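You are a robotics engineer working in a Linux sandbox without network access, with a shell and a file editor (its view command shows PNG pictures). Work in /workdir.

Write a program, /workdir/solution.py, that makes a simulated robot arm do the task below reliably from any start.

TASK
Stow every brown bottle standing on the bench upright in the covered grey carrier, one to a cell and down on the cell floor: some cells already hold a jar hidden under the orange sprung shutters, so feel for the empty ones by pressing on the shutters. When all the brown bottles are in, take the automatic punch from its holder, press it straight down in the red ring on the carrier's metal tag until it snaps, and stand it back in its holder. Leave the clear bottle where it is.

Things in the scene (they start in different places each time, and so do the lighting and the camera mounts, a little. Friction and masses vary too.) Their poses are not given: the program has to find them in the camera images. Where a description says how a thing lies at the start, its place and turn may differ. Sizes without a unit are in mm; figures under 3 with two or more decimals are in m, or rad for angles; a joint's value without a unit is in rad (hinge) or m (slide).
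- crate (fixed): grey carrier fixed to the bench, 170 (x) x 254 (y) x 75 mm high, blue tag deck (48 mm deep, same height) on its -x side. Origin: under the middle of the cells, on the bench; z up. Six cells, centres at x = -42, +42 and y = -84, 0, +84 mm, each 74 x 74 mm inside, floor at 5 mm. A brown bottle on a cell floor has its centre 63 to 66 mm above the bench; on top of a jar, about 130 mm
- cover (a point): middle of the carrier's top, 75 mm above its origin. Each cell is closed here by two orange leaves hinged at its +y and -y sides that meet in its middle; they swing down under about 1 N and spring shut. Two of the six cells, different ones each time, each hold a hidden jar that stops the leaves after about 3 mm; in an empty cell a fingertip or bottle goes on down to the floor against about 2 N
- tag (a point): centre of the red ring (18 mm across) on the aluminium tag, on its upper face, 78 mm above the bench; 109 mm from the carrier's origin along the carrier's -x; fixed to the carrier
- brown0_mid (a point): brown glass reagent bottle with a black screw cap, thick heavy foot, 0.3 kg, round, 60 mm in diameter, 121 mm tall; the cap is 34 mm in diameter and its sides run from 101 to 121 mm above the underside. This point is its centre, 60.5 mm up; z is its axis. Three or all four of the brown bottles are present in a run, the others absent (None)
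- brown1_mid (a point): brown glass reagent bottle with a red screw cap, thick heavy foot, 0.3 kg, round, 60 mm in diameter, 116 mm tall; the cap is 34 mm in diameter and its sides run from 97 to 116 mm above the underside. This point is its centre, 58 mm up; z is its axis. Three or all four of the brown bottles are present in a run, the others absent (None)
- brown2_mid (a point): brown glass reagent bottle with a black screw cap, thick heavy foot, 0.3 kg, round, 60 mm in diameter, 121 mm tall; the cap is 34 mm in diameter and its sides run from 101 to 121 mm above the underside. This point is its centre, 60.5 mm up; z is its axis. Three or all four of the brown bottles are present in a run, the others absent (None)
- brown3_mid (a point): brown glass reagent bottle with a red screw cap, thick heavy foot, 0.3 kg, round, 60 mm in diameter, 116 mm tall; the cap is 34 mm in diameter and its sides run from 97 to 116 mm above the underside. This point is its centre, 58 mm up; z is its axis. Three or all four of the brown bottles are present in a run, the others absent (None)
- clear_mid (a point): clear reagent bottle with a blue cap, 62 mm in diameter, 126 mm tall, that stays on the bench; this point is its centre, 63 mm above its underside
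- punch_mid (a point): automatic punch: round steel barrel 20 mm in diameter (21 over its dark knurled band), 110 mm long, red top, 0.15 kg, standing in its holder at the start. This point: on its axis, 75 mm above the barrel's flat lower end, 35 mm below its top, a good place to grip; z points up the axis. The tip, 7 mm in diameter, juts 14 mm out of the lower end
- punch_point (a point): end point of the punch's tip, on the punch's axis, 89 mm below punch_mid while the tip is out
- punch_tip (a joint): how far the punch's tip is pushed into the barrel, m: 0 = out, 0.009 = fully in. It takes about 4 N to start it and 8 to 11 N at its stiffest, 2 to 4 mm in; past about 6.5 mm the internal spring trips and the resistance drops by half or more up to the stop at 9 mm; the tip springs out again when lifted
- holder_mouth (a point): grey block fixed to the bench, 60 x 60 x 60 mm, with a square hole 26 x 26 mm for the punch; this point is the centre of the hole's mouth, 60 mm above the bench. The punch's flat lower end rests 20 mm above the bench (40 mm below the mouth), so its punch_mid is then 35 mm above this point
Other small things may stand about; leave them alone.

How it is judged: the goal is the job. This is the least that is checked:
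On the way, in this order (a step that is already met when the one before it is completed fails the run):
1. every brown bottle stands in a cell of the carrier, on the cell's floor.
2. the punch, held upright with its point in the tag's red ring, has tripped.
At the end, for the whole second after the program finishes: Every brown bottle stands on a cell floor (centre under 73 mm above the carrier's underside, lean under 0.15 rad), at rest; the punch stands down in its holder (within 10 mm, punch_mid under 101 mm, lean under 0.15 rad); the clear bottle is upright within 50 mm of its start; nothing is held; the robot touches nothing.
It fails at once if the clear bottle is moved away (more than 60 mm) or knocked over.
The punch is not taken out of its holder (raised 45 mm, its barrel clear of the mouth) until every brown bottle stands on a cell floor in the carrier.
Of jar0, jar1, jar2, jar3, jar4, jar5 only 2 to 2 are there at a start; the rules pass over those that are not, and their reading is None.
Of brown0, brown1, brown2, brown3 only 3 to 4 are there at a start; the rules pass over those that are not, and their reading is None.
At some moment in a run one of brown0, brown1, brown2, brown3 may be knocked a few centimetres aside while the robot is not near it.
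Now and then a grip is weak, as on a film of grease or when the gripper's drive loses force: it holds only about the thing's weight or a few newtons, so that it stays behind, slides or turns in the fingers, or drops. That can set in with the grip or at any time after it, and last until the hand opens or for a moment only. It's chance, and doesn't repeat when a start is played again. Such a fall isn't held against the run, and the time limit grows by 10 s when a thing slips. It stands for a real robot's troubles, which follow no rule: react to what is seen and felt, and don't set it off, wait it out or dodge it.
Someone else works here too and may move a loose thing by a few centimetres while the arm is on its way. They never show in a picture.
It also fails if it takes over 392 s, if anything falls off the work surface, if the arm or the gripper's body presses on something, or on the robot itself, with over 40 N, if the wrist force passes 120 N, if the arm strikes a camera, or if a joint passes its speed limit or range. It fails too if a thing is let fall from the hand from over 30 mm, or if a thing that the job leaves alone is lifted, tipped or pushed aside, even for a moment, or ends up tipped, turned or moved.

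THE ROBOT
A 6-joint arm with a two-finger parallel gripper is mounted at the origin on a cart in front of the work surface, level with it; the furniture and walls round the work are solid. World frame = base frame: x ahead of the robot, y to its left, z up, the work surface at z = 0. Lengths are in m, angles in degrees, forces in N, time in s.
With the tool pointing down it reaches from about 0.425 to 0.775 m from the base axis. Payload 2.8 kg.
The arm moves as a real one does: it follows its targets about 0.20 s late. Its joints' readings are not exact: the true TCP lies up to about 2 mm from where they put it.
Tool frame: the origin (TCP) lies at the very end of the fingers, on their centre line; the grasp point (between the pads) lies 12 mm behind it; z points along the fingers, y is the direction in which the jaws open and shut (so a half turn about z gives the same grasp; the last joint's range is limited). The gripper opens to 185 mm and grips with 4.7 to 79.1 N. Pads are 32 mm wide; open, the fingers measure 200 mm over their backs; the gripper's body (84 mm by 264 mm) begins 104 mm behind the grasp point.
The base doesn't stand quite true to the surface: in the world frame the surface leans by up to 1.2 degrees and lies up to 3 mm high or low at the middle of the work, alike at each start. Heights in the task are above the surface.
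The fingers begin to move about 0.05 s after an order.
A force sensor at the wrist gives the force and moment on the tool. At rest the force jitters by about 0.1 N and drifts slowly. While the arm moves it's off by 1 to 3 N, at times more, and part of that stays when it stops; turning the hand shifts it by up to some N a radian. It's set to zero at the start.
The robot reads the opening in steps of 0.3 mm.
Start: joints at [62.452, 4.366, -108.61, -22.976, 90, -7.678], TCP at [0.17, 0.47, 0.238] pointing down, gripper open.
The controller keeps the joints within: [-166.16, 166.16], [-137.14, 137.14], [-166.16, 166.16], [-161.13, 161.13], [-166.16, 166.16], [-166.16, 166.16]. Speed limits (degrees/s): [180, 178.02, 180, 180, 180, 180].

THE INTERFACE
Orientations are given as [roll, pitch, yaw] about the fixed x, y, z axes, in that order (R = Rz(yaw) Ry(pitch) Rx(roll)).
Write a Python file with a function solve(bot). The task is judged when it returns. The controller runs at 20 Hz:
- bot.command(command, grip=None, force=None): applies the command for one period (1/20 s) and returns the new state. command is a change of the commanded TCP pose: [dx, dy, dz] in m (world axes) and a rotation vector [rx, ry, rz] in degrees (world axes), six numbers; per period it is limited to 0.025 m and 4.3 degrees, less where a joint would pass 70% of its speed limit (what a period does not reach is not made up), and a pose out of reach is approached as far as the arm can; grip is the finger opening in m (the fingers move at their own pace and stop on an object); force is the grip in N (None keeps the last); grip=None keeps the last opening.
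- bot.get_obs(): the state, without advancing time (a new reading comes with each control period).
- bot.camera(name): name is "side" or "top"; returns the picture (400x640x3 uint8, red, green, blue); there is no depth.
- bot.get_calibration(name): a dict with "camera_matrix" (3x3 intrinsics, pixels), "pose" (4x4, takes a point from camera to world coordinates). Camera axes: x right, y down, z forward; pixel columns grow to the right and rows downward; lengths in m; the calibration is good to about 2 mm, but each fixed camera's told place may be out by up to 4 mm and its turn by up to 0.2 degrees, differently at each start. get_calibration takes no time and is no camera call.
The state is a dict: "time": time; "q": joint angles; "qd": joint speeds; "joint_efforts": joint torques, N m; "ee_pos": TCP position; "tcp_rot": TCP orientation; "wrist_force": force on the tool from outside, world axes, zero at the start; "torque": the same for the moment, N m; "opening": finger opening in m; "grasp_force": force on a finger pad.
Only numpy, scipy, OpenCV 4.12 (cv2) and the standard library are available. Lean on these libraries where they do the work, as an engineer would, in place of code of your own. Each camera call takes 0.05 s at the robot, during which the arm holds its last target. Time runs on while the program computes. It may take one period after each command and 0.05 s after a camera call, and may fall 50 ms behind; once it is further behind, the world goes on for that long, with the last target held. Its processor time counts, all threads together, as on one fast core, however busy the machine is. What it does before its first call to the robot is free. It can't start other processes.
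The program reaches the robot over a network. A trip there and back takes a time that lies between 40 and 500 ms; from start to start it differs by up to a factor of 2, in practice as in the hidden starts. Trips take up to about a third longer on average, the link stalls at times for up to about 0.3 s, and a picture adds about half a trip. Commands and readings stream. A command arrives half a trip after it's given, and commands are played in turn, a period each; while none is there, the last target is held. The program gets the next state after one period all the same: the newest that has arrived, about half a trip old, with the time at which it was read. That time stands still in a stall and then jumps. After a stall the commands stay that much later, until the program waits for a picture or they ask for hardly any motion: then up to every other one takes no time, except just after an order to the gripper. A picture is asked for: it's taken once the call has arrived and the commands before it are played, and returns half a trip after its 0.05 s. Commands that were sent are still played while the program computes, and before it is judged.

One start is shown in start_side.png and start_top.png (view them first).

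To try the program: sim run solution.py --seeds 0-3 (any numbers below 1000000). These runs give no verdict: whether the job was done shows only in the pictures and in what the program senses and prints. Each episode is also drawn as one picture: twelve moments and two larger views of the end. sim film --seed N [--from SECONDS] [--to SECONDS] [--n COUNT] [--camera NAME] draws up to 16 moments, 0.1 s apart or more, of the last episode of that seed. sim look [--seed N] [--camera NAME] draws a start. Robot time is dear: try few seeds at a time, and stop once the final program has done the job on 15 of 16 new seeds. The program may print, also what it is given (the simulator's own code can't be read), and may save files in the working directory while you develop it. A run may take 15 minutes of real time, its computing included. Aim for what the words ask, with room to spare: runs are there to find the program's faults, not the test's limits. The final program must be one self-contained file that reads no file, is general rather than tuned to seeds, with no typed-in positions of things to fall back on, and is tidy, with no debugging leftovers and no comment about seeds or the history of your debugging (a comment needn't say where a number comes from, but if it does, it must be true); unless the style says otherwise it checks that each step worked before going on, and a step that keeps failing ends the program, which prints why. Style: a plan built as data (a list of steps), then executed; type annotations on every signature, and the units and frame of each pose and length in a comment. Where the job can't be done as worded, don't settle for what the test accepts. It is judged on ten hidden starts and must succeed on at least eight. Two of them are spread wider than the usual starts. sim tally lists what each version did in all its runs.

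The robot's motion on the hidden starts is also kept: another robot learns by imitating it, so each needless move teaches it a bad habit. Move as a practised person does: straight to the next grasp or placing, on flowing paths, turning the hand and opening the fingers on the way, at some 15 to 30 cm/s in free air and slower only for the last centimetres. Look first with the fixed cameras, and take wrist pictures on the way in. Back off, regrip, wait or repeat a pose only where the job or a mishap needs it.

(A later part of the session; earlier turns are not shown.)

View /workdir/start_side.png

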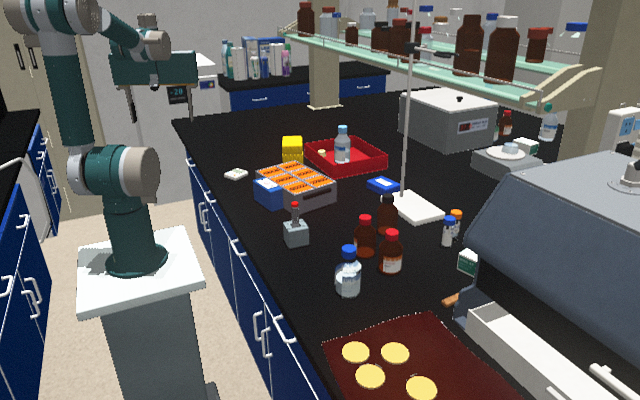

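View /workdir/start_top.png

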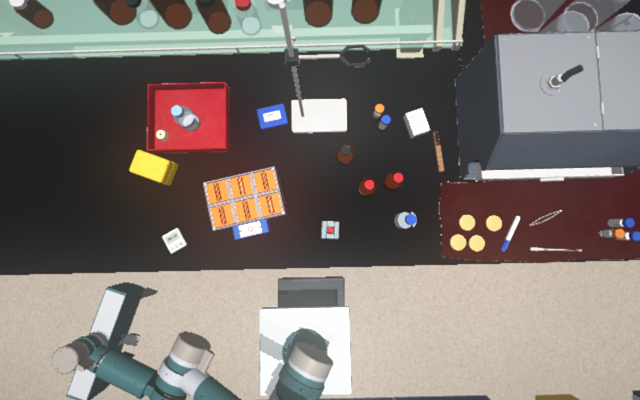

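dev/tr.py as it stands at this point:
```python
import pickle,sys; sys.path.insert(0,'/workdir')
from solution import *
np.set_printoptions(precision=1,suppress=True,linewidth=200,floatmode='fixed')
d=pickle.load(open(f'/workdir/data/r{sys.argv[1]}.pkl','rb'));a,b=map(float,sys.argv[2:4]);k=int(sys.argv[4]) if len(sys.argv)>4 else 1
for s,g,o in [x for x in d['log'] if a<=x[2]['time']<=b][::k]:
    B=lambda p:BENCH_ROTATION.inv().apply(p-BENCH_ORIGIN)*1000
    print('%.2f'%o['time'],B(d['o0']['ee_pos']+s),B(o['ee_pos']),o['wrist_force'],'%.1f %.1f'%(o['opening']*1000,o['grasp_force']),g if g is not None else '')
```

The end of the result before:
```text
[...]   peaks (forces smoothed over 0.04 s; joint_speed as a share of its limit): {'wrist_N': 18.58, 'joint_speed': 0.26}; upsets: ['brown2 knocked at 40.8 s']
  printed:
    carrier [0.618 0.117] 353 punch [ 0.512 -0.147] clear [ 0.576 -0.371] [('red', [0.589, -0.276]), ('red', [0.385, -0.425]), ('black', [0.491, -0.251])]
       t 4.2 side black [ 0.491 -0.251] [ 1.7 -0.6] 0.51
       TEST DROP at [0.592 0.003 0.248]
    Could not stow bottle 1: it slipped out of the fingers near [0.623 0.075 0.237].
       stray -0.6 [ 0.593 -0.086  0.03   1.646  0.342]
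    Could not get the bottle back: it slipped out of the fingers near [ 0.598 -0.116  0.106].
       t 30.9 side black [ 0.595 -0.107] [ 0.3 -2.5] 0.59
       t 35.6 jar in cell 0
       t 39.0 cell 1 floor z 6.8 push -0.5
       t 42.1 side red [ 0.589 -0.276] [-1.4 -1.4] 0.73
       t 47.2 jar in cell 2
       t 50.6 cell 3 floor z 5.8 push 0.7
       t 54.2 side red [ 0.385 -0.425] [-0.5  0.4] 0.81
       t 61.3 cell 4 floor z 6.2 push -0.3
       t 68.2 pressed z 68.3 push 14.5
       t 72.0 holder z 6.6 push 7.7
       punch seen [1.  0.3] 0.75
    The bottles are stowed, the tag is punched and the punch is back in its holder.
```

```bash
cd /workdir; python3 dev/tr.py 7 16.5 21.5 3; python3 dev/tr.py 5 17 24 4; sim film --seed 7 --from 17 --to 21 --n 9;  sim film --seed 5 --from 17 --to 24.5 --n 9; ls -t pics | head -3
```

```text
16.53 [359.8 201.7 247.7] [295.6 297.3 249.9] [ 1.0 -0.8  0.2] 55.8 0.0 
16.65 [382.3 170.2 248.1] [313.2 272.8 250.1] [ 0.4 -0.6  0.7] 55.8 0.0 
16.82 [404.8 138.8 248.5] [339.6 236.0 250.3] [ 0.4 -1.1  0.6] 55.8 0.0 
16.98 [427.3 107.3 249.1] [361.3 201.9 249.5] [-0.6 -2.0 -0.9] 55.8 0.0 
17.10 [449.9  75.9 249.7] [377.7 177.2 249.1] [ 0.1 -1.6 -0.2] 55.8 0.0 
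17.27 [472.4  44.4 250.5] [403.0 140.5 249.0] [ 0.1 -3.3 -0.4] 55.8 0.0 
17.43 [494.9  12.9 251.5] [426.5 107.5 249.5] [-1.2 -3.1  0.3] 55.8 0.0 
17.58 [517.4 -18.5 252.1] [449.0  76.2 250.3] [-1.2 -2.9 -0.2] 55.8 0.0 
17.71 [539.9 -50.0 251.8] [468.1  50.1 251.3] [-1.0 -3.1 -0.2] 55.8 0.0 
17.88 [562.4 -81.4 249.9] [494.6  15.1 253.5] [-1.7 -2.7 -1.0] 55.8 0.0 
18.03 [ 583.2 -110.6  245.3] [518.4 -18.1 254.2] [-0.8 -3.2  0.6] 55.8 0.0 
18.17 [ 596.8 -129.6  237.8] [538.5 -46.2 254.0] [-1.7 -2.0 -0.3] 55.8 0.0 
18.33 [ 601.9 -136.7  226.8] [563.4 -81.0 251.8] [-3.1 -2.9 -0.3] 55.8 0.0 
18.45 [ 602.0 -136.7  205.6] [ 579.0 -102.9  248.3] [-2.8 -3.1  0.7] 55.8 0.0 
18.62 [ 602.0 -136.7  172.2] [ 592.9 -124.5  239.0] [-1.9 -3.2 -0.8] 55.8 0.0 
18.78 [ 602.0 -136.7  133.5] [ 601.8 -134.2  227.6] [-2.1 -2.9  1.1] 55.8 0.0 
18.93 [ 602.0 -136.7   96.0] [ 604.9 -136.3  206.9] [-2.8 -2.1  2.1] 55.8 0.0 
19.07 [ 602.0 -136.7   68.7] [ 605.4 -136.6  177.7] [-2.0 -2.3  0.3] 55.8 0.0 
19.23 [ 602.0 -136.7   53.5] [ 605.4 -136.7  137.9] [-2.3 -2.8 -0.4] 55.8 0.0 
19.38 [ 602.0 -136.7   48.2] [ 604.8 -136.5   99.9] [-2.6 -3.2 -1.4] 55.8 0.0 
19.53 [ 602.0 -136.7   43.7] [ 604.1 -136.3   73.5] [-3.0 -2.1 -1.2] 55.8 0.0 
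19.68 [ 602.0 -136.7   39.3] [ 603.8 -136.2   58.7] [-2.5 -2.3 -0.6] 55.8 0.0 
19.83 [ 602.0 -136.7   34.8] [ 603.4 -136.4   51.2] [-2.8 -2.0 -0.1] 55.8 0.0 
19.97 [ 602.0 -136.7   30.3] [ 603.0 -136.4   46.2] [-2.9 -2.5  0.1] 55.8 0.0 
20.13 [ 602.0 -136.7   25.9] [ 602.6 -136.4   40.3] [-2.9 -2.0  0.3] 55.8 0.0 
20.28 [ 602.0 -136.7   21.4] [ 602.4 -136.3   35.5] [-2.5 -2.4  0.2] 55.8 0.0 
20.43 [ 602.0 -136.7   17.0] [ 602.3 -136.3   30.9] [-2.7 -2.4  0.0] 55.8 0.0 
20.58 [ 602.0 -136.7   12.7] [ 602.2 -136.3   26.4] [-2.7 -2.8 -0.0] 55.8 0.0 
20.73 [ 602.0 -136.7   12.0] [ 602.2 -136.3   21.9] [-2.9 -2.7 -0.0] 55.8 0.0 
20.88 [ 602.0 -136.7   12.0] [ 602.2 -136.3   17.4] [-2.7 -2.4  0.2] 55.8 0.0 
21.03 [ 602.0 -136.7   12.0] [ 602.0 -136.2   13.8] [-2.6 -2.5 -0.2] 44.3 0.0 
21.18 [ 602.0 -136.7   12.0] [ 602.3 -136.4   13.3] [-3.9 -2.0  2.8] 38.4 4.8 
21.32 [ 602.0 -136.8   12.8] [ 602.3 -136.9   13.2] [-3.2 -3.7  2.1] 33.1 6.4 
21.48 [ 602.0 -136.9   22.2] [ 602.3 -136.9   13.2] [-2.7 -3.1  3.0] 33.1 6.5 
17.02 [703.4 219.6 166.3] [703.8 221.1 197.9] [-0.4  0.2  0.7] 55.8 0.0 
17.24 [703.4 219.6 160.3] [703.7 220.7 178.9] [ 0.2 -0.3 -0.3] 55.8 0.0 
17.43 [703.4 219.6 154.4] [703.9 220.3 170.9] [-0.2 -0.2  0.2] 55.8 0.0 
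17.63 [703.4 219.6 148.4] [703.8 220.1 164.0] [-0.4 -0.4  0.0] 55.8 0.0 
17.82 [703.4 219.6 142.4] [703.7 220.0 157.9] [-0.6 -0.3 -0.2] 55.8 0.0 
18.04 [703.4 219.6 136.6] [703.6 220.0 151.3] [ 0.0 -0.1  0.4] 55.8 0.0 
18.24 [703.4 219.6 135.9] [703.6 220.0 145.3] [-0.5 -0.1  0.1] 55.8 0.0 
18.40 [703.4 219.6 135.9] [703.6 220.0 140.5] [-0.4 -0.3  0.2] 55.8 0.0 
18.62 [703.4 219.6 135.9] [703.6 220.0 137.0] [ 0.1 -0.2  0.1] 33.1 5.5 
18.83 [702.1 212.5 142.6] [703.8 220.0 137.0] [-0.3 -0.3  0.6] 33.1 5.4 
19.02 [699.8 200.5 152.2] [703.7 220.0 136.9] [-0.1  0.4  1.3] 33.1 5.5 
19.23 [697.3 187.4 160.4] [702.8 219.0 137.7] [2.2 7.1 3.9] 33.1 5.7 
19.43 [694.8 173.9 167.4] [701.3 209.6 147.7] [1.5 7.3 7.6] 33.1 5.6 
19.63 [694.3 171.5 182.6] [699.4 196.7 157.8] [1.0 7.9 9.0] 32.8 5.7 
19.84 [694.3 171.4 198.2] [696.8 182.0 165.6] [ 0.4  4.3 10.3] 33.1 5.7 
20.01 [694.3 171.4 213.8] [694.9 172.0 172.0] [-0.4 -3.2 -3.0] 32.8 5.4 
20.23 [694.3 171.4 229.4] [692.3 171.5 187.1] [-0.7 -1.7 -3.3] 32.8 5.4 
20.43 [694.3 171.4 244.4] [694.3 172.0 207.4] [-0.5 -1.8 -2.8] 32.8 5.4 
20.64 [694.2 170.6 247.0] [694.5 171.9 224.1] [-0.6 -2.2 -3.1] 32.8 5.4 
20.84 [691.6 154.7 247.0] [694.8 171.7 239.8] [-0.3 -1.4 -2.3] 32.4 13.9 
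21.04 [685.4 117.2 247.0] [694.6 171.4 246.9] [-0.4 -1.6 -2.1] 32.4 13.8 
21.24 [677.0  66.3 246.8] [694.7 161.3 250.4] [ 0.8 -0.6 -1.2] 32.4 13.9 
21.43 [668.8  17.3 241.8] [688.8 132.3 248.7] [ 0.1 -1.6 -3.0] 32.4 13.8 
21.63 [664.1 -11.4 228.9] [681.5  85.9 248.6] [-0.7 -1.7 -2.5] 32.4 13.8 
21.83 [663.3 -16.5 206.3] [673.6  36.3 246.2] [ 0.6 -1.8 -1.9] 32.4 13.8 
22.03 [663.3 -16.5 163.4] [666.1  -0.6 236.2] [-1.3 -3.4 -2.4] 32.4 13.8 
22.24 [663.3 -16.5 127.7] [664.4 -14.2 218.6] [-0.1 -2.1 -1.3] 32.4 13.9 
22.43 [663.3 -16.5 113.6] [664.2 -15.6 184.4] [-0.5 -1.4 -1.7] 32.4 13.9 
22.64 [663.3 -16.5 109.6] [662.9 -15.5 142.3] [-0.6 -1.9 -3.1] 32.4 13.8 
22.82 [663.3 -16.5 105.7] [662.5 -15.4 121.9] [-0.7 -1.8 -3.5] 32.4 13.8 
23.02 [663.3 -16.5 101.7] [663.6 -15.9 114.1] [-0.3 -1.7 -2.9] 32.4 13.8 
23.23 [663.3 -16.5  97.7] [663.7 -16.0 108.7] [-0.8 -1.9 -2.5] 32.4 13.8 
23.44 [663.3 -16.5  94.7] [663.6 -16.0 104.1] [-0.3 -2.0 -2.7] 32.4 13.8 
23.64 [663.3 -16.5  94.7] [665.0 -16.3 102.0] [-2.8 -2.9  9.1] 32.4 13.8 
23.83 [663.3 -16.5  94.7] [666.8 -16.8 101.2] [ 0.9 -3.8  9.1] 32.8 3.8 
picture: /workdir/pics/part_2_7.png
picture: /workdir/pics/part_3_5.png
part_3_5.png
part_2_7.png
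film_42_7.png
```

View /workdir/pics/part_3_5.png

```bash
cd /workdir; python3 dev/tr.py 7 21.4 24 2
```

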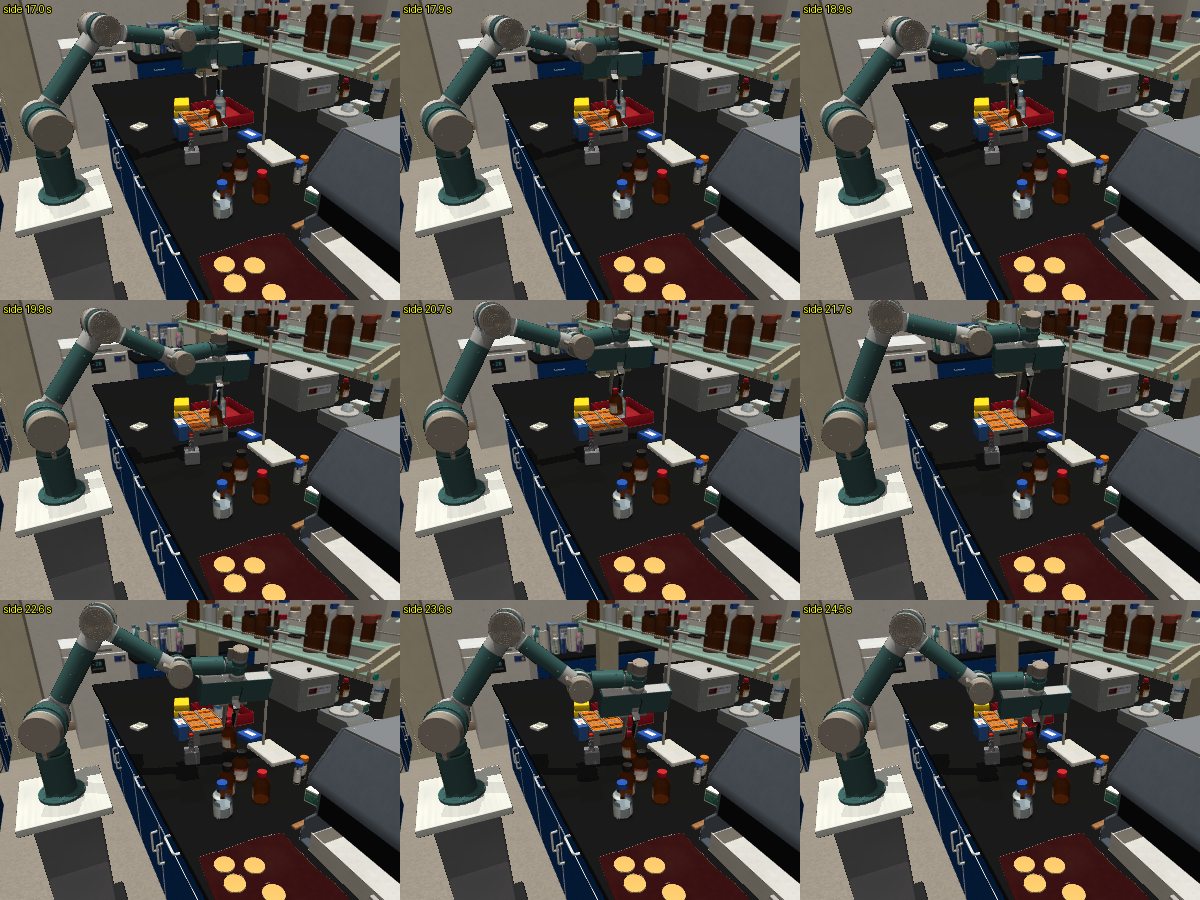

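```text
21.43 [ 602.0 -136.8   18.2] [ 602.3 -136.9   13.2] [-2.8 -3.2  2.8] 33.1 6.5 
21.52 [ 602.0 -136.8   26.2] [ 602.3 -136.9   13.2] [-2.6 -3.5  3.2] 33.1 6.5 
21.63 [ 601.9 -136.6   34.2] [ 602.3 -136.9   13.2] [-2.6 -3.5  3.5] 33.1 6.5 
21.73 [ 601.8 -136.2   42.1] [ 602.3 -136.9   13.2] [-2.4 -3.5  2.7] 33.1 6.5 
21.82 [ 601.6 -135.2   50.1] [ 601.0 -136.5   14.0] [-2.1 -2.9 -1.8] 33.1 6.3 
21.89 [ 601.4 -133.8   58.0] [ 600.0 -136.1   17.8] [-2.5 -2.5 -1.2] 33.1 5.8 
22.02 [ 601.0 -132.1   65.7] [ 599.2 -136.0   27.6] [-3.2 -1.8 -1.3] 32.8 5.6 
22.12 [ 600.5 -129.9   73.4] [ 600.0 -136.4   37.4] [-2.8 -2.7 -1.6] 32.8 5.7 
22.23 [ 600.0 -127.4   81.0] [ 600.9 -136.2   47.1] [-3.1 -2.1 -0.7] 32.8 5.8 
22.32 [ 599.4 -124.4   88.4] [ 601.1 -134.8   54.7] [-2.7 -2.6 -1.2] 32.8 5.8 
22.43 [ 598.7 -121.1   95.6] [ 601.5 -132.8   63.7] [-2.3 -2.4 -1.1] 32.8 6.0 
22.52 [ 597.9 -117.4  102.7] [ 602.3 -131.0   71.7] [-2.9 -2.6 -1.3] 32.8 6.3 
22.63 [ 597.1 -113.4  109.5] [ 603.0 -128.7   81.1] [-1.7 -2.6 -1.2] 32.8 6.7 
22.71 [ 596.2 -109.0  116.2] [ 601.9 -126.3   86.1] [-2.3 -2.5 -2.3] 32.8 6.8 
22.82 [ 595.2 -104.2  122.5] [ 600.0 -122.5   92.9] [-2.7 -1.9 -2.6] 32.8 6.3 
22.92 [594.1 -99.1 128.6] [ 598.9 -118.9   99.6] [-2.8 -1.8 -2.3] 31.8 3.9 
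23.01 [593.0 -93.7 134.4] [ 598.2 -115.7  106.3] [-2.6 -3.5  1.3] 15.6 3.6 
23.13 [592.7 -92.4 135.8] [ 597.0 -110.3  114.7] [-2.9 -2.8  0.0] 1.2 0.2 0.075
23.23 [592.7 -92.4 138.5] [ 595.4 -105.9  119.9] [-2.5 -2.2  0.2] 0.6 0.2 
23.32 [592.7 -92.4 146.7] [ 593.9 -100.8  125.5] [-2.7 -2.8 -1.1] 0.6 0.2 
23.43 [592.7 -92.4 160.3] [593.3 -95.1 131.6] [-2.8 -1.4  0.5] 4.7 0.0 
23.52 [592.7 -92.4 179.3] [593.2 -92.7 134.8] [-2.7 -1.7  0.1] 17.8 0.0 
23.62 [592.7 -92.4 200.2] [593.4 -92.1 138.2] [-2.0 -2.2  0.9] 36.2 0.0 
23.73 [592.7 -92.4 215.9] [590.0 -91.7 142.5] [-3.2 -1.8 -1.2] 58.0 0.0 
23.83 [590.8 -89.9 226.3] [590.5 -91.9 154.5] [-3.3 -1.9 -0.3] 72.4 0.0 
23.93 [585.2 -82.4 234.7] [591.0 -92.0 171.3] [-3.0 -2.3 -0.2] 74.6 0.0
```

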